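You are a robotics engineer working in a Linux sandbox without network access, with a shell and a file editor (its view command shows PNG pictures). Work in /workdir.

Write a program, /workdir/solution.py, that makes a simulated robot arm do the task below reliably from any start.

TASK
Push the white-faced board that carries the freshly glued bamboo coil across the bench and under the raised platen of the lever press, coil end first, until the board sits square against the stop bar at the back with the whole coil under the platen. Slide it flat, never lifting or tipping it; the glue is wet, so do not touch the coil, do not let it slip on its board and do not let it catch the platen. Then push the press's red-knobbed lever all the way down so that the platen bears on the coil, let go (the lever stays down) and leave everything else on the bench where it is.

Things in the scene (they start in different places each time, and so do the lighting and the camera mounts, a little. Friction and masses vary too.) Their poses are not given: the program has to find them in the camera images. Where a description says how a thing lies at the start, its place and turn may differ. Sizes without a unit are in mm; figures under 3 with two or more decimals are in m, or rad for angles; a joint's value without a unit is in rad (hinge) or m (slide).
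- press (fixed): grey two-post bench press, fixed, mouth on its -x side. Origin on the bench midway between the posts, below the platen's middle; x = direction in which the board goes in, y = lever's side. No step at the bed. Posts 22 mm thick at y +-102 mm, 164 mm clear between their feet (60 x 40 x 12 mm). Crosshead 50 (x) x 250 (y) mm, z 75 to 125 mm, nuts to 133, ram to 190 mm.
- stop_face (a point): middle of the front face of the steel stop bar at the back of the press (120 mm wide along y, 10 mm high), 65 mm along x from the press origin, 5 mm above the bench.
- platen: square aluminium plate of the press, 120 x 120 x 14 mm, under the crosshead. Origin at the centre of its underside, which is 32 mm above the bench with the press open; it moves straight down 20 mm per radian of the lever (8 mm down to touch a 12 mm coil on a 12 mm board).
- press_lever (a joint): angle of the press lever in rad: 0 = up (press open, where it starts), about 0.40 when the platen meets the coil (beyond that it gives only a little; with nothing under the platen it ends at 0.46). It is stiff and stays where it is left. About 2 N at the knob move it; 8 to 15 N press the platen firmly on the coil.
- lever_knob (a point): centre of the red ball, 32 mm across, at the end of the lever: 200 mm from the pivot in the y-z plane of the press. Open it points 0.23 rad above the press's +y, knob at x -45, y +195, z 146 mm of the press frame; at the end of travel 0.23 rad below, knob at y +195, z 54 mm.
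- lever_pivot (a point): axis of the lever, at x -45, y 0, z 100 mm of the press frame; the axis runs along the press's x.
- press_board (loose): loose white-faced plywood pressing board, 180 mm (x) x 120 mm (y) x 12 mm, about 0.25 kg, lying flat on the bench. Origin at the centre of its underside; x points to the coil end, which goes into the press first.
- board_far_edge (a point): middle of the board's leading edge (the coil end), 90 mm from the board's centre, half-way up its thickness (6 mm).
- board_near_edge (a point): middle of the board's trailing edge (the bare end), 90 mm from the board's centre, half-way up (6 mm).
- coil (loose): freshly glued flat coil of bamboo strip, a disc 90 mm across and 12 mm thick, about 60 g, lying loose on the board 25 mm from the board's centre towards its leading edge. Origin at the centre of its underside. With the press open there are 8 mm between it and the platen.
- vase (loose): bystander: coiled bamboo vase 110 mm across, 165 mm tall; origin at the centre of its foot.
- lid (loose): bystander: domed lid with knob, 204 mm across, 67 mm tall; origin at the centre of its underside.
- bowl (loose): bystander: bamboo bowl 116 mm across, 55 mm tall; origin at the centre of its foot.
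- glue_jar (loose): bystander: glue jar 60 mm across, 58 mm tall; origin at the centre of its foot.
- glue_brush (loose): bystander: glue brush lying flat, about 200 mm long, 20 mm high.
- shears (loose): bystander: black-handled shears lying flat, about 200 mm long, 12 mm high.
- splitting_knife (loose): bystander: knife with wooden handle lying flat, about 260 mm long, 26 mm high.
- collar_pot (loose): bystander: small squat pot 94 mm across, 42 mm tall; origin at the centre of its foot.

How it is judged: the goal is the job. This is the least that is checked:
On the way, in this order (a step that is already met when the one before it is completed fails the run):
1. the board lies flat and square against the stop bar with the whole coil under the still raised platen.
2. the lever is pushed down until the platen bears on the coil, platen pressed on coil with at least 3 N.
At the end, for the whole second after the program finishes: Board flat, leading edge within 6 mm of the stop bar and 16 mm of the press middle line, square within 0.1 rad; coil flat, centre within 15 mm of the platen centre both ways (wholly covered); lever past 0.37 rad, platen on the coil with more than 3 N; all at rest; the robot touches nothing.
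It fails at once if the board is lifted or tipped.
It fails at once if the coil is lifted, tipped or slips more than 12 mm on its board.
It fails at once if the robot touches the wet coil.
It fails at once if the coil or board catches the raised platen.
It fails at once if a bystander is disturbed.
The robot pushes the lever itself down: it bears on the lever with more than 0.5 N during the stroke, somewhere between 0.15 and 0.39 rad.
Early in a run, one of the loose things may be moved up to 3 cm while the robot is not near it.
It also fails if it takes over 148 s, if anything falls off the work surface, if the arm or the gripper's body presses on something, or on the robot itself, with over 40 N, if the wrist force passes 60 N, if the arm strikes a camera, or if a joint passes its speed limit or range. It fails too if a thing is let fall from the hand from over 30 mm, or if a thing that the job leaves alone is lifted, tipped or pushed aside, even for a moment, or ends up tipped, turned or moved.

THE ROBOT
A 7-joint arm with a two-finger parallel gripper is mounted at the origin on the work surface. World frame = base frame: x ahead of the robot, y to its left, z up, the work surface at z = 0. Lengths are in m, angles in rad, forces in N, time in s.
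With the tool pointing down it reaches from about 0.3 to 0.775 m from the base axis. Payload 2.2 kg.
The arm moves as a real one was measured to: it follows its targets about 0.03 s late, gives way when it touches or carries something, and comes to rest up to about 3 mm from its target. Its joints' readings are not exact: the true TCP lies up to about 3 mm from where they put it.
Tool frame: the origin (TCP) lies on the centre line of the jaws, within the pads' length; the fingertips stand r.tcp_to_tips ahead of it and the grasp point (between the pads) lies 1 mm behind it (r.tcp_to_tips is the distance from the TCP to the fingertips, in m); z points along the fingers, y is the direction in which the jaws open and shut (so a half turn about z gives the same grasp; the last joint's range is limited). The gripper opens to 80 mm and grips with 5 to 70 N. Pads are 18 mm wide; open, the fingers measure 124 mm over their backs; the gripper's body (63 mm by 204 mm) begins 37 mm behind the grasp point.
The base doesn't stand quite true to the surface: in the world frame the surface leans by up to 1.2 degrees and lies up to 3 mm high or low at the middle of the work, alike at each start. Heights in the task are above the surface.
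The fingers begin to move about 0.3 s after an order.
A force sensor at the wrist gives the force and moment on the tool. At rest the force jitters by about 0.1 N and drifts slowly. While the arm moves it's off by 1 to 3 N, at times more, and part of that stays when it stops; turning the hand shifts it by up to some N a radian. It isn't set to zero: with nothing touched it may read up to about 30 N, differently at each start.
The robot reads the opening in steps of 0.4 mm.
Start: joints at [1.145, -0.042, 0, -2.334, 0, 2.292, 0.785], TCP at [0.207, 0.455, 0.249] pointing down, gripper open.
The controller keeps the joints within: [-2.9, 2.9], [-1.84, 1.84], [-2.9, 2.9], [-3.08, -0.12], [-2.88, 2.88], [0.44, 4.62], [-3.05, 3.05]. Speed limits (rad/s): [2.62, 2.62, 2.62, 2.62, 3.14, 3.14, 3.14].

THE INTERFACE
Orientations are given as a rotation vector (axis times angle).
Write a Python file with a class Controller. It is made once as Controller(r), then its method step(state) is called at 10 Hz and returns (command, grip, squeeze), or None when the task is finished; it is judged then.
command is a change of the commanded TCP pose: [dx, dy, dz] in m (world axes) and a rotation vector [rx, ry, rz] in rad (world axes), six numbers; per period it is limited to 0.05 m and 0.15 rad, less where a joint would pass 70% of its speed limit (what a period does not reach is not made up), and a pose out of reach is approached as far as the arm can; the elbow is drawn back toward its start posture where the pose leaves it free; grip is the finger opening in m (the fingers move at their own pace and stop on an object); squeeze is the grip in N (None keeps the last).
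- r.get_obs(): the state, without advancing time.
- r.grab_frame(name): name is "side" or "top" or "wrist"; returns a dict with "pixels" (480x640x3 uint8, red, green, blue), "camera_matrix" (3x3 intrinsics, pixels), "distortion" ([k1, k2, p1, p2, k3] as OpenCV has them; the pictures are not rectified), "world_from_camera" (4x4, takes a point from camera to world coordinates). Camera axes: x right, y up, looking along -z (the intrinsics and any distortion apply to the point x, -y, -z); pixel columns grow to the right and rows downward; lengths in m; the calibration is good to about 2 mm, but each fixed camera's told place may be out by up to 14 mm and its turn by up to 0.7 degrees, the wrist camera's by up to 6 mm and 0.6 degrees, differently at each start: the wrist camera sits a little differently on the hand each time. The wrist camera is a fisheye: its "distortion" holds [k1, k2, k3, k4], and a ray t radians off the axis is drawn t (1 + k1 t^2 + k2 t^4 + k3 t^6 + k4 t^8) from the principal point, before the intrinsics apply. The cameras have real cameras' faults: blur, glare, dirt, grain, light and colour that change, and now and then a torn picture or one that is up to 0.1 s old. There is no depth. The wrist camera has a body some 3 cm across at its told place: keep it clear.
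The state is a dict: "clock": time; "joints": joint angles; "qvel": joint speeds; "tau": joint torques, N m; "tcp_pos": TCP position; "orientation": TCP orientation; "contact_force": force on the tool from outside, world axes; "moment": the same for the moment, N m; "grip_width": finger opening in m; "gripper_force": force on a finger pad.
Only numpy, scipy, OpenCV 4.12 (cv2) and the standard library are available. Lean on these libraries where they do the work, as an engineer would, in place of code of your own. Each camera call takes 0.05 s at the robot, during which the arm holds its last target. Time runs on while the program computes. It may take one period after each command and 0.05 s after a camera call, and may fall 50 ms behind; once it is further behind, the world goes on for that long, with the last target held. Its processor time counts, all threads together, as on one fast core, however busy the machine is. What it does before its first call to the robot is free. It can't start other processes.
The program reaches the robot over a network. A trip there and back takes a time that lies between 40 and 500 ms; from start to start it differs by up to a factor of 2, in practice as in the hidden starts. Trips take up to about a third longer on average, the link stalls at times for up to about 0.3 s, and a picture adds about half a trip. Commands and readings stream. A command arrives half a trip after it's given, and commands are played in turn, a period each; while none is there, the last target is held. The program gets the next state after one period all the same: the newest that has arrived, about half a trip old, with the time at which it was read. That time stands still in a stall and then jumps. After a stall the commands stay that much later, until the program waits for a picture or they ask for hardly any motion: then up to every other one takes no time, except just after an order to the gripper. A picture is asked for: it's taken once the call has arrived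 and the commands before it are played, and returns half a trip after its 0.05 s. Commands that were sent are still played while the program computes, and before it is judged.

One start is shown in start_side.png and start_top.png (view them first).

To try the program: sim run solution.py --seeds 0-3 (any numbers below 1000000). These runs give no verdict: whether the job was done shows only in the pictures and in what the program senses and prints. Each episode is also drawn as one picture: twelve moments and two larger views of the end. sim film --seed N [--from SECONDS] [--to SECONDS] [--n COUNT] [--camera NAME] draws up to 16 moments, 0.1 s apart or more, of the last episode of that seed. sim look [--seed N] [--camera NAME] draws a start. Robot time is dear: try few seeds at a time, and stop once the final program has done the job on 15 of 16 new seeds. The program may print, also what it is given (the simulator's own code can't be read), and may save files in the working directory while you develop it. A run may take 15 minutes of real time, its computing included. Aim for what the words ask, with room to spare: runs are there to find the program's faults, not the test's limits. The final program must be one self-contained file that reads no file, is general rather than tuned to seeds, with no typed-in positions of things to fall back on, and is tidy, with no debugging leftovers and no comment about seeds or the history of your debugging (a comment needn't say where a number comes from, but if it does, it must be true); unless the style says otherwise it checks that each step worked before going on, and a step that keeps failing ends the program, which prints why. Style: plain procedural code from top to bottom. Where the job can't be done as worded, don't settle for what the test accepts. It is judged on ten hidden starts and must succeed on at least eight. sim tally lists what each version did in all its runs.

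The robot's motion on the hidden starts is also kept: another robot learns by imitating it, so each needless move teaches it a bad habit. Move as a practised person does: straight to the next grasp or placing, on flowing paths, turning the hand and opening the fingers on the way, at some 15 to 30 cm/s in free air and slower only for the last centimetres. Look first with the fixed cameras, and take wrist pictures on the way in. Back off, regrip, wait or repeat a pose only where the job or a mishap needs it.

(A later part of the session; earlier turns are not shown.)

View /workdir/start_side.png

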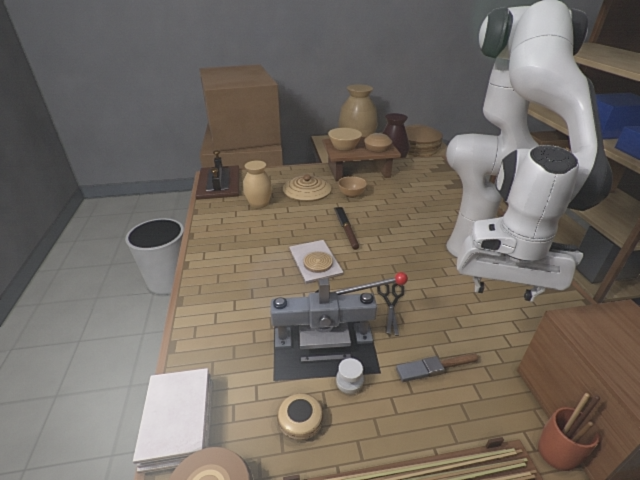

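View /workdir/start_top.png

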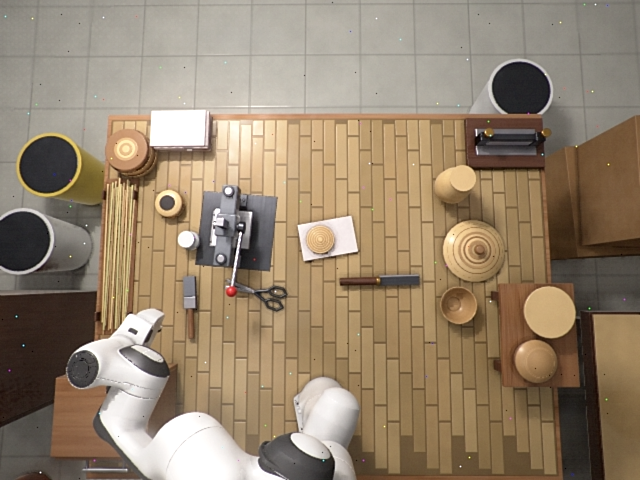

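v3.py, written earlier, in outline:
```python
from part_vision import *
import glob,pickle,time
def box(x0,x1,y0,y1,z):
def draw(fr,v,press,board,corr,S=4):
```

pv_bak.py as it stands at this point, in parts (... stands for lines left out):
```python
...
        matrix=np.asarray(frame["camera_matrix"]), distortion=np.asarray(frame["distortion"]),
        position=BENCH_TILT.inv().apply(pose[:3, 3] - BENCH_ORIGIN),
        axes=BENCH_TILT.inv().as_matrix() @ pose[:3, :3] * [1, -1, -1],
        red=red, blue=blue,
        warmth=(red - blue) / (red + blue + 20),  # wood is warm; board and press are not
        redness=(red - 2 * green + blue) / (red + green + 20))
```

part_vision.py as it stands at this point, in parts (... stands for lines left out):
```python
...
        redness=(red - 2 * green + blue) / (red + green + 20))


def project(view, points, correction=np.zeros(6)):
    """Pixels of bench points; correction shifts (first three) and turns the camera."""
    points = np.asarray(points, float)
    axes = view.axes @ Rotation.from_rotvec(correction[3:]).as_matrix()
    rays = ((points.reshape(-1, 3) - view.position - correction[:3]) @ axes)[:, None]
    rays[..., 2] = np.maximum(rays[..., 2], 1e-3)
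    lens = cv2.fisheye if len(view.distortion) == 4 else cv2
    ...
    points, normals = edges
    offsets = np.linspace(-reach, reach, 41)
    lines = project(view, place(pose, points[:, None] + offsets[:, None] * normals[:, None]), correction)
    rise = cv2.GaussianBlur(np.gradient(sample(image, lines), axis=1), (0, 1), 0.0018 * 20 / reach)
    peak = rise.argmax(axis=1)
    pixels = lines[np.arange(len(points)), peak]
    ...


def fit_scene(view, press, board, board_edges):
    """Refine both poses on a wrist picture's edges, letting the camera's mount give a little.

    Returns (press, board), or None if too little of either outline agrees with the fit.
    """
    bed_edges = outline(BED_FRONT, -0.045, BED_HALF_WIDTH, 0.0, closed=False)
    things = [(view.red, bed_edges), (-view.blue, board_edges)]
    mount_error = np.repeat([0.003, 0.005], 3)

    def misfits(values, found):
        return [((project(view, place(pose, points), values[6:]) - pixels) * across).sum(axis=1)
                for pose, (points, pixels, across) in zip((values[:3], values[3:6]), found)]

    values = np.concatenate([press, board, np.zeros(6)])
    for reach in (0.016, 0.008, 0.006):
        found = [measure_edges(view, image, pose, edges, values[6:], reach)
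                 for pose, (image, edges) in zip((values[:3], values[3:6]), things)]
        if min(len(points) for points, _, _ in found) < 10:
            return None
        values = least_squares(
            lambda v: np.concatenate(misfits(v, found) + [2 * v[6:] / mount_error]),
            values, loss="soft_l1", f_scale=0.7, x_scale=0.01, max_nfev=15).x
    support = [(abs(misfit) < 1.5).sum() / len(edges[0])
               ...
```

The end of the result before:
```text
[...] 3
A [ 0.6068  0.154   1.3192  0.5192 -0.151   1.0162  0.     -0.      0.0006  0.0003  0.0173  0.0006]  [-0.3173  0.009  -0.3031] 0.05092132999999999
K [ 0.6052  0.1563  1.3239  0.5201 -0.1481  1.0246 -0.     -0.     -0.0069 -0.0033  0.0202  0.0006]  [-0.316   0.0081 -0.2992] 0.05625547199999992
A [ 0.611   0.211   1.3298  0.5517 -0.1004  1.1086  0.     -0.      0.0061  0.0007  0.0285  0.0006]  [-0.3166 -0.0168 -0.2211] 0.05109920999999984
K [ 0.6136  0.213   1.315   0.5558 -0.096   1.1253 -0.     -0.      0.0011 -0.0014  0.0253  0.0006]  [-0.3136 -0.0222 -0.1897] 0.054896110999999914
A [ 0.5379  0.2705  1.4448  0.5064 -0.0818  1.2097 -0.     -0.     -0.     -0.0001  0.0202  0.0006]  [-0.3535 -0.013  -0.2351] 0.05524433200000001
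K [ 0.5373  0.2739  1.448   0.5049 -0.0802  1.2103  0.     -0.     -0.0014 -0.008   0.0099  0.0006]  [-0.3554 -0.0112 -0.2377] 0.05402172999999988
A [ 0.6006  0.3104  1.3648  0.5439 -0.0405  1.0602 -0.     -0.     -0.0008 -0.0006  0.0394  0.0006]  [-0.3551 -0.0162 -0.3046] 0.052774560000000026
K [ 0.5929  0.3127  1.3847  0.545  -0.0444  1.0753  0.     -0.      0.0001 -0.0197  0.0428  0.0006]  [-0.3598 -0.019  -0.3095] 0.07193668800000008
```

```bash
cd /workdir; python3 - <<'E'
s=open('pv_bak.py').read()
s=s.replace("red=red, blue=blue,","red=red ** 2, blue=blue ** 2,  # in linear light, blur does not shift an edge")
s=s.replace('''def project(view, points, correction=np.zeros(6)):
    """Pixels of bench points; correction shifts (first three) and turns the camera."""''','''def project(view, points, lift=0.0):
    """Pixels of bench points, with the camera lift higher than it is told to be."""''')
s=s.replace('''    axes = view.axes @ Rotation.from_rotvec(correction[3:]).as_matrix()
''','')
s=s.replace("view.position - correction[:3]) @ axes","view.position - [0.0, 0.0, lift]) @ view.axes")
s=s.replace("correction","lift").replace("values[6:]","values[6]").replace("np.zeros(6)])","[0.0]])")
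s=s.replace("    mount_error = np.repeat([0.003, 0.005], 3)\n","").replace("[2 * v[6:] / mount_error]","[v[6:] / 0.001]")
s=s.replace("letting the camera's mount give a little","and with them the camera's height")
s=s.replace("0.0018 * 20 / reach","0.0025 * 20 / reach").replace("(0.016, 0.008, 0.006)","(0.018, 0.010, 0.010)")
open('part_vision.py','w').write(s)
E
sed -i 's/val\[6:\]/val[6]/' v3.py; python3 v3.py | grep -e ^A -e ^K | sed 's/np.float64//g'
cat part_vision.py part_motion.py part_debug.py > dev.py; sim run dev.py --seeds 119; sim run dev.py --seeds 107
```

```text
A [ 0.6103  0.1598  1.3124  0.5198 -0.1449  1.0024  0.0006] ([(0.9578947368421052), (1.0)], [(0.2367726913424396), (0.2678118236544713)]) [-0.3177  0.0097 -0.31  ] 0.04083925600000016
K [ 0.6098  0.1611  1.3097  0.5188 -0.1411  1.012  -0.0048] ([(0.8736842105263158), (0.9202898550724637)], [(0.2649238015619235), (0.42473044989553377)]) [-0.3155  0.0099 -0.2977] 0.04189122700000003
A [ 0.6169  0.2199  1.3153  0.5517 -0.0905  1.0929  0.0053] ([(0.9473684210526315), (1.0)], [(0.22559334079654417), (0.29448214867516287)]) [-0.3168 -0.0154 -0.2225] 0.04075680500000001
K [ 0.6179  0.2211  1.3143  0.5518 -0.0865  1.1033  0.001 ] ([(0.8842105263157894), (0.8840579710144928)], [(0.3047908313164363), (0.3609569888183341)]) [-0.3143 -0.0142 -0.211 ] 0.04265178700000005
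A [ 0.5426  0.2778  1.4366  0.5054 -0.0745  1.2013 -0.0007] ([(1.0), (0.9855072463768116)], [(0.2621703237244377), (0.27809220898805664)]) [-0.3541 -0.0103 -0.2353] 0.041320445999999844
K [ 0.543   0.2779  1.4355  0.5038 -0.0695  1.2016 -0.0061] ([(0.8421052631578947), (0.8768115942028986)], [(0.05842061041192777), (0.4770657215082466)]) [-0.3496 -0.008  -0.2339] 0.04304231700000005
A [ 0.6058  0.3244  1.3575  0.5443 -0.0276  1.0451  0.0036] ([(0.9263157894736842), (1.0)], [(0.03274519986981175), (0.27890840288267904)]) [-0.3571 -0.0144 -0.3124] 0.041219905999999806
K [ 0.6049  0.324   1.3573  0.5389 -0.0246  1.0332  0.0001] ([(0.9157894736842105), (0.7463768115942029)], [(0.27897058529810637), (0.6129728140018462)]) [-0.3547 -0.0093 -0.3241] 0.04408575699999995
seed 119: ran (22.43 s, 0.17 s of it while the program computed)
  peaks (forces smoothed over 0.04 s; joint_speed as a share of its limit): {'wrist_N': 10.51, 'joint_speed': 0.37}
  printed:
    press 0.8634040355682373 [ 0.05  0.44 -0.03  0.03]
    board 0.9166279435157776
    wrist 0.9224918484687805 0.8937740325927734
    A [0.5843 0.3521 1.31  ] [0.5441 0.0455 0.9837] [-0.3066 -0.0402 -0.3263]
    felt True [-0.1207 -0.0007 -3.1393]
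    K [0.5787 0.354  1.3242] [-0.0251  0.0019 -0.0033]
    lever 0.41054971480414626
    r_1799214354.977
seed 119 drawn, picture: /workdir/pics/film_13_119.png
1 run
seed 107: ran (21.6 s, 0.15 s of it while the program computed)
  peaks (forces smoothed over 0.04 s; joint_speed as a share of its limit): {'wrist_N': 11.38, 'joint_speed': 0.3}
  printed:
    press 0.8548033833503723 [ 0.06  0.46 -0.02  0.02]
    board 0.9388956427574158
    wrist 0.934974193572998 0.9192671179771423
    wrist 0.9355191588401794 0.9184367656707764
    A [0.5946 0.3409 1.4511] [0.5942 0.0127 1.82  ] [-0.3259 -0.0388  0.3689]
    felt True [-0.1243 -0.0006 -3.1403]
    K [0.5926 0.3422 1.4693] [-0.0256 -0.0004 -0.0111]
    lever 0.41021189135991254
    r_1799214374.344
seed 107 drawn, picture: /workdir/pics/film_14_107.png
1 run
```

View /workdir/pics/film_13_119.png

```bash
cd /workdir; cat > v5.py <<'E'
import sys,io,contextlib
from v3 import *
ims=[]
for f in sorted(glob.glob('data/r_*.pk'))[-2:]:
    log,fr=pickle.load(open(f,'rb'))
    v=make_view(fr[0][1]); P=find_press(v); B=find_board(v,P)
    for n,F in fr[1:-1]:
        v=make_view(F); res=locate_outside(v,P,B); print(v.dbg[0],v.dbg[2:]); val=v.dbg[0]
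        im=draw(F,v,val[:3],val[3:6],val[6],2)
        for pts,pix,_ in v.dbg[1]:
            for p in pix: cv2.circle(im,tuple(((p+.5)*2).astype(int).tolist()),1,(255,0,0),-1)
        ims.append(im[:700,150:1100])
    F=fr[-1][1]; v=make_view(F); locate_inside(v,res[0]); print(v.dbg[0],v.dbg[2:]); val=v.dbg[0]
    im=draw(F,v,val[:3],val[3:6],val[6],3)
    for pts,pix,_ in v.dbg[1]:
        for p in pix: cv2.circle(im,tuple(((p+.5)*3).astype(int).tolist()),1,(255,0,0),-1)
    ims.append(im[180:880,500:1450])
ims+= [ims[0]*0]*(len(ims)%2)
cv2.imwrite('m.png',np.vstack([np.hstack(ims[i:i+2]) for i in range(0,len(ims),2)]))
log,fr=pickle.load(open(sorted(glob.glob('data/r_*.pk'))[-2],'rb'))
for st,w,m,n in log[35:]: print(f"{st['clock']:.2f}",n,w,m,(st['contact_force']-log[0][0]['contact_force']).round(1),st['grip_width'])
E
python3 v5.py
```

View /workdir/m.png

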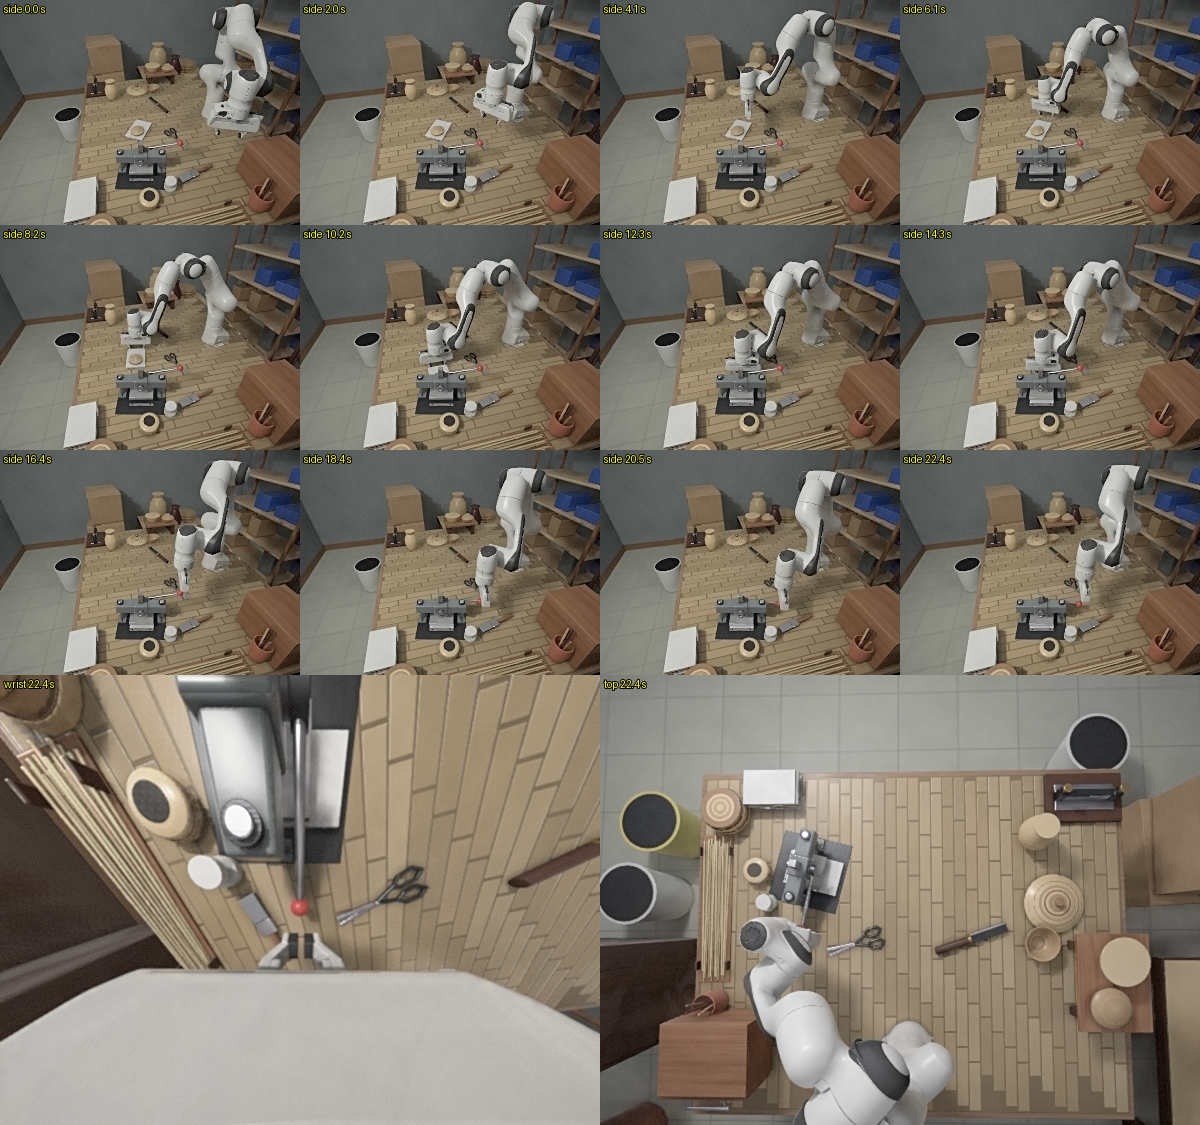

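```text
press 0.8634040355682373 [ 0.05  0.44 -0.03  0.03]
board 0.9166279435157776
wrist 0.9224918484687805 0.8937740325927734
[0.5843 0.3521 1.31   0.5441 0.0455 0.9837 0.0001] ([np.float64(0.7052631578947368), np.float64(1.0)], [np.float64(0.38081063587531705), np.float64(0.018468473364813855)])
[ 0.5787  0.354   1.3242  0.5707  0.3301  1.3208 -0.0024] ([np.float64(1.0), np.float64(1.0)], [np.float64(0.2908203924334332), np.float64(0.012244530298150914)])
press 0.8548033833503723 [ 0.06  0.46 -0.02  0.02]
board 0.9388956427574158
wrist 0.934974193572998 0.9192671179771423
[0.5931 0.3405 1.4607 0.5942 0.0127 1.8197 0.0041] ([np.float64(0.5473684210526316), np.float64(1.0)], [np.float64(0.6663015041345763), np.float64(0.3392558898031697)])
wrist 0.9355191588401794 0.9184367656707764
[0.5946 0.3409 1.4511 0.5942 0.0127 1.82   0.0039] ([np.float64(0.5684210526315789), np.float64(1.0)], [np.float64(0.6461059993322624), np.float64(0.3324378323564983)])
[ 0.5926  0.3422  1.4693  0.5904  0.3167  1.4583 -0.0002] ([np.float64(0.9263157894736842), np.float64(1.0)], [np.float64(0.32695750207983065), np.float64(0.05797740504632383)])
4.55 2 [ 0.485   0.0314  0.1358 -0.9152] [ 0.4874  0.0677  0.1395 -0.3579] [-1.5 -1.   0.6] 0.069915
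4.69 2 [ 0.4847  0.023   0.1337 -1.0479] [ 0.4868  0.0595  0.1392 -0.4942] [-1.1 -0.9 -0.2] 0.069915
4.78 2 [ 0.4844  0.0145  0.131  -1.1803] [ 0.4866  0.0523  0.1387 -0.6062] [-1.2 -1.8  0.9] 0.069915
4.88 2 [ 0.4841  0.0061  0.1275 -1.3124] [ 0.4863  0.0433  0.1377 -0.7379] [-2.1 -1.4 -0.1] 0.069915
4.97 2 [ 0.4838 -0.0023  0.1232 -1.4439] [ 0.4858  0.0354  0.1366 -0.8598] [-1.9 -2.1  0. ] 0.069915
5.09 2 [ 0.4835 -0.0106  0.1177 -1.5744] [ 0.485   0.0258  0.1351 -1.0146] [-2.9 -0.3  0.1] 0.069915
5.15 2 [ 0.4832 -0.0188  0.1107 -1.7032] [ 0.4846  0.021   0.1342 -1.092 ] [-3.6 -0.5  0.1] 0.069915
5.28 2 [ 0.4829 -0.0268  0.1015 -1.8289] [ 0.4839  0.0095  0.1305 -1.2684] [-1.8 -1.3  0.4] 0.069915
5.39 2 [ 0.4826 -0.0344  0.0893 -1.9483] [ 0.4837  0.0005  0.1259 -1.411 ] [-2.7 -1.3 -0.4] 0.069915
5.47 2 [ 0.4823 -0.041   0.0727 -2.0517] [ 0.4834 -0.0064  0.1218 -1.5201] [-2.2 -0.9  0.8] 0.069915
5.58 2 [ 0.4822 -0.0451  0.0541 -2.1167] [ 0.483  -0.0153  0.1153 -1.6604] [-2.6  0.4  1.3] 0.069915
5.68 2 [ 0.4821 -0.047   0.037  -2.1458] [ 0.4825 -0.0235  0.1074 -1.7871] [-2.3  0.3  0.6] 0.069915
5.76 2 [ 0.4821 -0.0476  0.024  -2.1551] [ 0.482  -0.0294  0.0997 -1.879 ] [-3.4 -0.1  1.3] 0.069915
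5.89 2 [ 0.4821 -0.0477  0.0155 -2.1573] [ 0.4807 -0.0394  0.081  -2.026 ] [-2.8 -0.6  0.3] 0.069915
5.97 2 [ 0.4821 -0.0478  0.0102 -2.1578] [ 0.4804 -0.0438  0.0667 -2.084 ] [-3.8 -0.5  0.1] 0.069915
6.08 2 [ 0.4821 -0.0478  0.0062 -2.1579] [ 0.4806 -0.0462  0.0468 -2.1337] [-2.9  0.9 -1.3] 0.069915
6.19 2 [ 0.4833 -0.0459  0.0045 -2.1579] [ 0.4807 -0.0472  0.0288 -2.1532] [-3.1 -0.4  0.4] 0.069915
6.29 2 [ 0.4856 -0.0426  0.0045 -2.1579] [ 0.4812 -0.0474  0.018  -2.1581] [-3.6  1.  -1. ] 0.069915
6.39 2 [ 0.4878 -0.0392  0.0045 -2.1579] [ 0.4815 -0.0473  0.0125 -2.1595] [-2.4  0.2 -0.2] 0.069915
6.48 2 [ 0.4901 -0.0369  0.0045 -2.1533] [ 0.4816 -0.0472  0.0095 -2.1606] [-2.7  0.1  0.4] 0.069915
6.58 2 [ 0.4928 -0.0369  0.0045 -2.1383] [ 0.4819 -0.0466  0.0063 -2.1588] [-2.9 -0.1  0.1] 0.069915
6.68 2 [ 0.4955 -0.0369  0.0045 -2.1231] [ 0.4837 -0.0444  0.0048 -2.1582] [-2.8 -0.3 -0.3] 0.069915
6.76 2 [ 0.4985 -0.0368  0.0045 -2.1061] [ 0.4861 -0.0414  0.0054 -2.1579] [-2.7  0.4  0.2] 0.069915
6.88 2 [ 0.5017 -0.0367  0.0045 -2.0878] [ 0.4888 -0.0368  0.0059 -2.1553] [-2.7  0.5 -0.1] 0.069915
6.99 2 [ 0.5057 -0.0364  0.0045 -2.0655] [ 0.4913 -0.0352  0.0057 -2.1449] [-3.1  0.4 -0.1] 0.069915
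7.08 2 [ 0.5106 -0.0359  0.0045 -2.0377] [ 0.4939 -0.0356  0.0055 -2.1323] [-2.6  0.7  0.2] 0.069915
7.16 2 [ 0.5166 -0.0351  0.0045 -2.0039] [ 0.496  -0.0363  0.0055 -2.1206] [-3.3 -0.3  0.1] 0.069915
7.28 2 [ 0.5235 -0.0338  0.0045 -1.9646] [ 0.4995 -0.0365  0.0056 -2.0987] [-3.5 -0.6 -0.4] 0.069915
7.38 2 [ 0.5307 -0.0321  0.0045 -1.9239] [ 0.503  -0.0359  0.0056 -2.078 ] [-3.7 -0.6  0.3] 0.069915
7.48 2 [ 0.5378 -0.03    0.0045 -1.8835] [ 0.5073 -0.0354  0.0056 -2.0524] [-3.2 -0.3 -0.2] 0.069915
7.58 2 [ 0.5448 -0.0274  0.0045 -1.8434] [ 0.5122 -0.0349  0.0056 -2.024 ] [-3.8 -0.5 -0.1] 0.069915
7.68 2 [ 0.5517 -0.0244  0.0045 -1.8036] [ 0.519  -0.0339  0.0056 -1.9837] [-3.7 -0.6 -0. ] 0.069915
7.78 2 [ 0.5585 -0.0208  0.0045 -1.7643] [ 0.5262 -0.0324  0.0056 -1.9435] [-4.  -0.9  0.2] 0.069915
7.88 2 [ 0.5651 -0.0166  0.0045 -1.7256] [ 0.5329 -0.0307  0.0056 -1.9063] [-3.7 -0.8  0.1] 0.069915
7.98 2 [ 0.5714 -0.0119  0.0045 -1.6876] [ 0.5406 -0.0282  0.0056 -1.8627] [-3.4 -1.6  0.5] 0.069915
8.09 2 [ 0.5775 -0.0066  0.0045 -1.6505] [ 0.5481 -0.0252  0.0056 -1.8194] [-3.6 -1.   0.4] 0.069915
8.19 2 [ 0.5832 -0.0005  0.0045 -1.6147] [ 0.5549 -0.0218  0.0056 -1.7799] [-2.8 -1.1 -0.1] 0.069915
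8.27 2 [ 0.5885  0.0062  0.0045 -1.5805] [ 0.56   -0.019   0.0056 -1.7507] [-2.9 -1.2  0.3] 0.069915
8.39 2 [ 0.5933  0.0137  0.0045 -1.5483] [ 0.5681 -0.0135  0.0056 -1.7028] [-3.4 -1.2 -0. ] 0.069915
8.49 2 [ 0.5974  0.022   0.0045 -1.5185] [ 0.5743 -0.0084  0.0056 -1.6654] [-3.  -1.3  0.9] 0.069915
8.57 2 [ 0.6008  0.031   0.0045 -1.4919] [ 0.5793 -0.0037  0.0056 -1.6351] [-3.4 -1.2  1.2] 0.069915
8.66 2 [ 0.6033  0.0406  0.0045 -1.4691] [ 0.584   0.0014  0.0056 -1.6059] [-3.  -1.9  1. ] 0.069915
8.78 2 [ 0.6049  0.0508  0.0045 -1.4508] [ 0.59    0.0091  0.0056 -1.567 ] [-3.9 -1.3  0.9] 0.069915
8.88 2 [ 0.6055  0.0615  0.0045 -1.4378] [ 0.5947  0.0171  0.0056 -1.5363] [-2.9 -2.   1.1] 0.069915
8.98 2 [ 0.6051  0.0723  0.0045 -1.4306] [ 0.5985  0.0255  0.0056 -1.5076] [-2.7 -2.4  0.6] 0.069915
9.07 2 [ 0.6037  0.0832  0.0045 -1.4294] [ 0.6014  0.0342  0.0055 -1.4847] [-2.6 -1.9  0.6] 0.069915
9.19 2 [ 0.6015  0.0939  0.0045 -1.4342] [ 0.6041  0.0458  0.0055 -1.4606] [-2.5 -2.9  1.2] 0.069915
9.28 2 [ 0.5985  0.1042  0.0045 -1.4448] [ 0.6052  0.0544  0.0055 -1.4457] [-2.7 -2.3  1.3] 0.069915
9.39 2 [ 0.595   0.1141  0.0045 -1.4607] [ 0.6055  0.0669  0.0055 -1.4334] [-2.8 -2.   0.8] 0.069915
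9.48 2 [ 0.5909  0.1234  0.0045 -1.4814] [ 0.6048  0.0769  0.0055 -1.4295] [-2.6 -2.9  0.8] 0.069915
9.57 2 [ 0.5866  0.1322  0.0045 -1.506 ] [ 0.6033  0.0871  0.0055 -1.4305] [-2.6 -1.7  0.9] 0.069915
9.69 2 [ 0.582   0.1405  0.0045 -1.5339] [ 0.6011  0.0998  0.0054 -1.4389] [-1.9 -1.4  1.1] 0.069915
9.78 2 [ 0.5772  0.1482  0.0045 -1.5646] [ 0.5987  0.1083  0.0048 -1.4495] [-1.9 -1.8  0.9] 0.069915
9.89 2 [ 0.5724  0.1556  0.0045 -1.5975] [ 0.5945  0.1194  0.0041 -1.471 ] [-2.8 -2.3  0.8] 0.069915
9.99 2 [ 0.5676  0.1626  0.0045 -1.632 ] [ 0.5901  0.1286  0.0042 -1.4941] [-2.7 -1.9  0.1] 0.069915
10.09 2 [ 0.5627  0.1693  0.0045 -1.668 ] [ 0.5855  0.1373  0.0041 -1.5206] [-2.2 -1.4  0.9] 0.069915
10.18 2 [ 0.5579  0.1759  0.0045 -1.705 ] [ 0.5812  0.1446  0.0041 -1.5476] [-3.2 -1.4  0.5] 0.069915
10.29 2 [ 0.5532  0.1822  0.0045 -1.7429] [ 0.5761  0.1526  0.0041 -1.5823] [-3.  -1.5  0.3] 0.069915
10.38 2 [ 0.5486  0.1885  0.0045 -1.7814] [ 0.5717  0.1592  0.0041 -1.6133] [-2.7 -1.1  0. ] 0.069915
10.45 2 [ 0.544   0.1948  0.0045 -1.8206] [ 0.5684  0.1639  0.0041 -1.6366] [-2.5 -1.9  0.1] 0.069915
10.59 2 [ 0.5448  0.2041  0.0045 -1.8316] [ 0.5616  0.1733  0.0041 -1.6882] [-2.8 -0.5 -0.1] 0.069915
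10.68 2 [ 0.5476  0.2147  0.0045 -1.8316] [ 0.5576  0.1786  0.0041 -1.7194] [-2.  -0.8  0.6] 0.069915
10.78 2 [ 0.5497  0.2225  0.0045 -1.8316] [ 0.5529  0.1849  0.0041 -1.7576] [-2.3 -0.2  0.4] 0.069915
10.88 2 [ 0.5505  0.2255  0.0045 -1.8316] [ 0.5483  0.1912  0.0041 -1.7964] [-2.9 -0.9 -0.2] 0.069915
10.96 2 [ 0.5507  0.2261  0.0045 -1.8316] [ 0.5448  0.1966  0.0041 -1.8238] [-3.5 -1.9 -1. ] 0.069915
11.08 2 [ 0.5508  0.2266  0.0045 -1.8316] [ 0.5443  0.2082  0.0053 -1.8303] [-3.3 -1.1  0. ] 0.069915
11.19 2 [ 0.551   0.2272  0.0045 -1.8316] [ 0.5477  0.2197  0.0056 -1.8298] [-2.3 -0.2  0.3] 0.069915
11.29 2 [ 0.5511  0.2278  0.0045 -1.8316] [ 0.5503  0.2262  0.0054 -1.83  ] [-2.5 -0.3  0.5] 0.069915
11.38 2 [ 0.5513  0.2284  0.0045 -1.8316] [ 0.5508  0.2271  0.0052 -1.8305] [-3.3 -0.2 -0.3] 0.069915
11.49 2 [ 0.5514  0.229   0.0045 -1.8316] [ 0.551   0.2265  0.0052 -1.8313] [-2.8 -0.6  0.1] 0.069915
11.58 2 [ 0.5516  0.2295  0.0045 -1.8316] [ 0.551   0.2268  0.0053 -1.8309] [-3.2 -0.5  0.1] 0.069915
11.68 2 [ 0.5518  0.2301  0.0045 -1.8316] [ 0.5511  0.2273  0.0053 -1.8306] [-3.5 -1.3  0.7] 0.069915
11.79 2 [ 0.5519  0.2307  0.0045 -1.8316] [ 0.5513  0.2276  0.0053 -1.8307] [-3.3 -1.   0.4] 0.069915
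11.85 2 [ 0.5521  0.2313  0.0045 -1.8316] [ 0.5514  0.228   0.0053 -1.8307] [-3.2 -1.6  0.3] 0.069915
11.97 2 [ 0.5522  0.2319  0.0045 -1.8316] [ 0.5516  0.2289  0.0053 -1.8308] [-3.1 -1.1  0.8] 0.069915
12.06 2 [ 0.5524  0.2324  0.0045 -1.8316] [ 0.5517  0.2294  0.0053 -1.8308] [-3.2 -1.   0.3] 0.069915
12.16 2 [ 0.5525  0.233   0.0045 -1.8316] [ 0.5519  0.23    0.0053 -1.8307] [-3.3 -1.   0.3] 0.069915
12.28 2 [ 0.5527  0.2336  0.0045 -1.8316] [ 0.5521  0.2307  0.0053 -1.8307] [-3.2 -1.3  0.4] 0.069915
12.37 2 [ 0.5528  0.2342  0.0045 -1.8316] [ 0.5522  0.2312  0.0053 -1.8308] [-3.1 -1.2  0.5] 0.069915
12.47 2 [ 0.553   0.2348  0.0045 -1.8316] [ 0.5523  0.2318  0.0053 -1.8307] [-3.1 -1.1  0.3] 0.069915
12.58 2 [ 0.5531  0.2353  0.0045 -1.8316] [ 0.5525  0.2324  0.0053 -1.8307] [-3.3 -1.3  0.4] 0.069915
12.68 2 [ 0.5533  0.2359  0.0045 -1.8316] [ 0.5527  0.233   0.0053 -1.8307] [-3.1 -1.2  0.7] 0.069915
12.79 2 [ 0.5535  0.2365  0.0045 -1.8316] [ 0.5528  0.2337  0.0053 -1.8307] [-3.4 -0.8  0.4] 0.069915
12.89 2 [ 0.5536  0.2371  0.0045 -1.8316] [ 0.553   0.2342  0.0053 -1.8307] [-3.1 -1.2  0.6] 0.069915
12.97 2 [ 0.5538  0.2377  0.0045 -1.8316] [ 0.5531  0.2347  0.0053 -1.8307] [-3.2 -1.4  0.5] 0.069915
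13.05 2 [ 0.5539  0.2382  0.0045 -1.8316] [ 0.5532  0.235   0.0053 -1.8307] [-3.5 -1.7  0.9] 0.069915
13.18 2 [ 0.5541  0.2388  0.0045 -1.8316] [ 0.5533  0.2351  0.0053 -1.8305] [-3.5 -2.5  0.9] 0.069915
13.26 2 [ 0.5542  0.2394  0.0045 -1.8316] [ 0.5534  0.2351  0.0053 -1.8304] [-4.  -3.1  1. ] 0.069915
13.39 2 [ 0.5544  0.24    0.0045 -1.8316] [ 0.5535  0.2352  0.0053 -1.83  ] [-4.1 -4.3  1.5] 0.069915
13.47 2 [ 0.5545  0.2406  0.0045 -1.8316] [ 0.5536  0.2352  0.0053 -1.8298] [-4.1 -4.6  1.2] 0.069915
13.57 2 [ 0.5547  0.2411  0.0045 -1.8316] [ 0.5537  0.2352  0.0053 -1.8296] [-4.4 -5.8  1.6] 0.069915
13.69 2 [ 0.554   0.2387  0.0046 -1.8316] [ 0.5538  0.2353  0.0053 -1.8293] [-4.6 -6.5  1.7] 0.069915
13.78 2 [ 0.5522  0.2317  0.0057 -1.8316] [ 0.5539  0.2353  0.0053 -1.8291] [-5.  -6.8  2.1] 0.069915
13.88 2 [ 0.5493  0.2211  0.0109 -1.8312] [ 0.554   0.2353  0.0053 -1.8288] [-4.8 -7.5  2.4] 0.069915
13.97 2 [ 0.546   0.2099  0.0234 -1.8283] [ 0.5541  0.2354  0.0053 -1.8286] [-5.5 -8.4  2.3] 0.069915
14.08 2 [ 0.5426  0.2013  0.0433 -1.8168] [ 0.5542  0.2353  0.0053 -1.8287] [-5.2 -7.3  2.3] 0.069915
14.18 2 [ 0.5382  0.1961  0.0684 -1.7875] [ 0.5541  0.2348  0.0051 -1.8314] [-3.7 -1.7  1.5] 0.069915
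14.28 2 [ 0.5326  0.1945  0.0935 -1.7369] [ 0.5531  0.2314  0.0059 -1.8329] [-2.9  1.8 -0.4] 0.069915
14.38 2 [ 0.5256  0.1956  0.1164 -1.6668] [ 0.5502  0.2191  0.0118 -1.8326] [-3.3  0.3 -2. ] 0.066755
14.48 2 [ 0.5175  0.1989  0.1362 -1.5805] [ 0.5485  0.2061  0.0281 -1.8273] [-1.8 -0.4 -0.5] 0.05767
14.59 2 [ 0.5083  0.2036  0.1529 -1.4824] [ 0.5444  0.1988  0.0542 -1.8037] [-3.  -0.7 -1.1] 0.047005
14.68 2 [ 0.4985  0.2096  0.1666 -1.3764] [ 0.5399  0.1972  0.0771 -1.7705] [-2.7 -1.2  0.2] 0.03871
14.77 2 [ 0.4882  0.2165  0.1778 -1.2656] [ 0.534   0.1964  0.101  -1.7177] [-2.7 -0.8  0.4] 0.02923
14.87 2 [ 0.4776  0.2243  0.1867 -1.1519] [ 0.5263  0.198   0.1229 -1.6418] [-3.5 -1.6  1.3] 0.019355
14.97 2 [ 0.4668  0.233   0.1937 -1.0368] [ 0.5168  0.2024  0.1427 -1.5428] [-2.6 -0.1  0.7] 0.009085
15.08 2 [ 0.4558  0.2425  0.1991 -0.9215] [ 0.5063  0.2083  0.1595 -1.4322] [-2.  -0.6 -0.5] 0.00632
15.18 2 [ 0.4449  0.2529  0.203  -0.8068] [ 0.496   0.2146  0.1722 -1.3236] [-2.6 -0.2  0.6] 0.005925
15.29 2 [ 0.4339  0.2644  0.2056 -0.6938] [ 0.4845  0.2225  0.1829 -1.2017] [-2.6 -0.5 -0.3] 0.005925
15.38 2 [ 0.4229  0.2772  0.2068 -0.5838] [ 0.4747  0.2297  0.19   -1.0968] [-2.2 -1.5  0.6] 0.005925
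15.49 2 [ 0.4121  0.2918  0.2068 -0.4787] [ 0.4628  0.2394  0.1967 -0.9717] [-2.5 -0.8  1.5] 0.005925
15.58 2 [ 0.4021  0.3081  0.2054 -0.3859] [ 0.4525  0.2486  0.201  -0.866 ] [-1.1 -2.5  1.4] 0.005925
15.69 2 [ 0.3944  0.3239  0.2032 -0.3201] [ 0.4404  0.2603  0.2044 -0.7424] [-1.5 -2.4 -0.3] 0.005925
15.79 2 [ 0.3892  0.3381  0.2007 -0.2818] [ 0.4294  0.2721  0.2062 -0.6308] [-1.8 -1.5  0.5] 0.005925
15.88 2 [ 0.3863  0.3493  0.1985 -0.2653] [ 0.4193  0.2844  0.2068 -0.5321] [-1.7 -1.3  1.2] 0.005925
15.95 2 [ 0.3849  0.3562  0.1971 -0.2612] [ 0.4119  0.2942  0.2066 -0.4636] [-1.5 -2.3  0.6] 0.005925
16.07 2 [ 0.3845  0.3588  0.1966 -0.2608] [ 0.3978  0.3135  0.2058 -0.3578] [-2.2 -2.   0.9] 0.005925
16.19 2 [ 0.3845  0.3588  0.1966 -0.2608] [ 0.3892  0.3316  0.203  -0.2984] [-1. -2. -0.] 0.005925
16.28 3 [ 0.3839  0.3587  0.1943 -0.2592] [ 0.3862  0.3435  0.1999 -0.2727] [-0.7 -1.4  0.7] 0.005925
16.92 3 [ 0.3822  0.3584  0.1875 -0.255 ] [ 0.3845  0.3592  0.1966 -0.2623] [-1.4 -1.5  0.2] 0.005925
17.02 3 [ 0.3803  0.3581  0.1781 -0.2503] [ 0.3845  0.3592  0.1966 -0.2623] [-1.3 -1.7  0.1] 0.005925
17.12 3 [ 0.3792  0.3579  0.1685 -0.2473] [ 0.3845  0.3592  0.1966 -0.2624] [-1.5 -1.6  0.2] 0.005925
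17.23 3 [ 0.3789  0.3579  0.1619 -0.2466] [ 0.3842  0.3591  0.1961 -0.2622] [-1.2 -1.7  0.4] 0.005925
17.33 3 [ 0.3781  0.3581  0.158  -0.2466] [ 0.3827  0.3589  0.1921 -0.2588] [-1.1 -1.8  0.5] 0.005925
17.43 3 [ 0.377   0.3584  0.1522 -0.2466] [ 0.3805  0.3587  0.1831 -0.2544] [-1.  -1.3  0.4] 0.005925
17.52 3 [ 0.3756  0.3587  0.1431 -0.2466] [ 0.379   0.3583  0.173  -0.2508] [-1.5 -1.3 -0.2] 0.005925
17.63 3 [ 0.3745  0.359   0.1334 -0.2466] [ 0.3786  0.3582  0.1637 -0.2489] [-1.2 -1.5 -1. ] 0.005925
17.73 3 [ 0.3739  0.3591  0.1237 -0.2466] [ 0.3787  0.3583  0.1596 -0.2484] [-3.  -1.8  2.2] 0.005925
17.82 3 [ 0.3738  0.3592  0.114  -0.2466] [ 0.3779  0.3584  0.1577 -0.2471] [-0.9 -2.2  3.2] 0.005925
17.93 3 [ 0.3741  0.3591  0.1043 -0.2466] [ 0.3763  0.3587  0.1518 -0.2471] [-1.7 -1.7  3.4] 0.005925
18.01 3 [ 0.3749  0.3589  0.0946 -0.2466] [ 0.3743  0.3593  0.1425 -0.2468] [-2.8 -1.5  2.7] 0.005925
18.12 3 [ 0.3758  0.3587  0.0871 -0.2466] [ 0.3722  0.3598  0.1291 -0.2466] [-4.4 -2.2  2.3] 0.005925
18.22 3 [ 0.3763  0.3586  0.0841 -0.2466] [ 0.3715  0.3601  0.1208 -0.2466] [-5.  -1.2  2.2] 0.005925
18.32 3 [ 0.3763  0.3586  0.0835 -0.2466] [ 0.3719  0.3601  0.112  -0.2467] [-3.8 -1.2  2.8] 0.005925
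18.43 3 [ 0.3763  0.3586  0.0829 -0.2466] [ 0.3725  0.3598  0.1002 -0.2467] [-3.9 -0.8  2.1] 0.005925
18.53 3 [ 0.3763  0.3586  0.0823 -0.2466] [ 0.3733  0.3596  0.0906 -0.2468] [-4.1 -0.3  1.6] 0.005925
18.63 3 [ 0.3763  0.3586  0.0817 -0.2466] [ 0.3745  0.3592  0.0846 -0.2478] [-2.7 -0.8  1.1] 0.005925
18.73 3 [ 0.3763  0.3586  0.0811 -0.2466] [ 0.3754  0.3591  0.0837 -0.2487] [-1.8 -1.4  1. ] 0.005925
18.82 3 [ 0.3763  0.3586  0.0805 -0.2466] [ 0.3761  0.359   0.0839 -0.2495] [-1.  -1.5  0.4] 0.005925
18.89 3 [ 0.3763  0.3586  0.0799 -0.2466] [ 0.3764  0.3587  0.0838 -0.2496] [-1.1 -1.6  0. ] 0.005925
19.02 3 [ 0.3763  0.3586  0.0793 -0.2466] [ 0.3764  0.3587  0.0836 -0.2488] [-1.4 -1.8  1.6] 0.005925
19.12 3 [ 0.3763  0.3586  0.0787 -0.2466] [ 0.3764  0.3587  0.0835 -0.2485] [-1.3 -1.7  2. ] 0.005925
19.23 3 [ 0.3763  0.3586  0.0781 -0.2466] [ 0.3764  0.3586  0.0828 -0.2483] [-1.1 -1.8  2.2] 0.005925
19.32 3 [ 0.3763  0.3586  0.0775 -0.2466] [ 0.3764  0.3586  0.0821 -0.2483] [-1.3 -1.5  1.9] 0.005925
19.43 3 [ 0.3763  0.3586  0.0769 -0.2466] [ 0.3765  0.3586  0.0814 -0.2483] [-1.1 -1.5  2. ] 0.005925
19.52 3 [ 0.3763  0.3586  0.0763 -0.2466] [ 0.3765  0.3586  0.081  -0.2483] [-1.4 -1.6  2.8] 0.005925
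19.56 3 [ 0.3763  0.3586  0.0757 -0.2466] [ 0.3765  0.3586  0.081  -0.2483] [-1.3 -1.6  3. ] 0.005925
19.72 3 [ 0.3763  0.3586  0.0751 -0.2466] [ 0.3766  0.3586  0.0807 -0.2484] [-1.5 -1.9  4.3] 0.005925
19.81 3 [ 0.3763  0.3586  0.0745 -0.2466] [ 0.3766  0.3586  0.0805 -0.2484] [-1.7 -2.5  5.1] 0.005925
19.93 3 [ 0.3763  0.3586  0.0739 -0.2466] [ 0.3766  0.3586  0.0804 -0.2484] [-1.8 -2.3  5.6] 0.005925
20.03 3 [ 0.3763  0.3586  0.0764 -0.2466] [ 0.3766  0.3586  0.0801 -0.2484] [-2.2 -2.5  6.8] 0.005925
20.10 3 [ 0.3763  0.3586  0.0837 -0.2466] [ 0.3766  0.3586  0.08   -0.2484] [-2.2 -2.9  7.3] 0.005925
20.23 3 [ 0.3763  0.3586  0.096  -0.2466] [ 0.3766  0.3586  0.0797 -0.2484] [-2.7 -3.2  8.6] 0.005925
20.32 3 [ 0.3763  0.3586  0.1119 -0.2466] [ 0.3766  0.3586  0.0795 -0.2484] [-2.8 -3.1  9.4] 0.005925
20.42 3 [ 0.3763  0.3586  0.1241 -0.2466] [ 0.3767  0.3586  0.0793 -0.2484] [-3.  -3.3 10.3] 0.005925
20.53 3 [ 0.3763  0.3586  0.1315 -0.2466] [ 0.3767  0.3587  0.0794 -0.2485] [-3.6 -4.3  9.6] 0.005925
20.62 3 [ 0.3763  0.3586  0.1339 -0.2466] [ 0.3768  0.3587  0.0806 -0.2485] [-1.9 -2.5  0.8] 0.005925
20.73 3 [ 0.3763  0.3586  0.1339 -0.2466] [ 0.3775  0.3595  0.0885 -0.2483] [-1.2 -1.8 -1.5] 0.005925
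```

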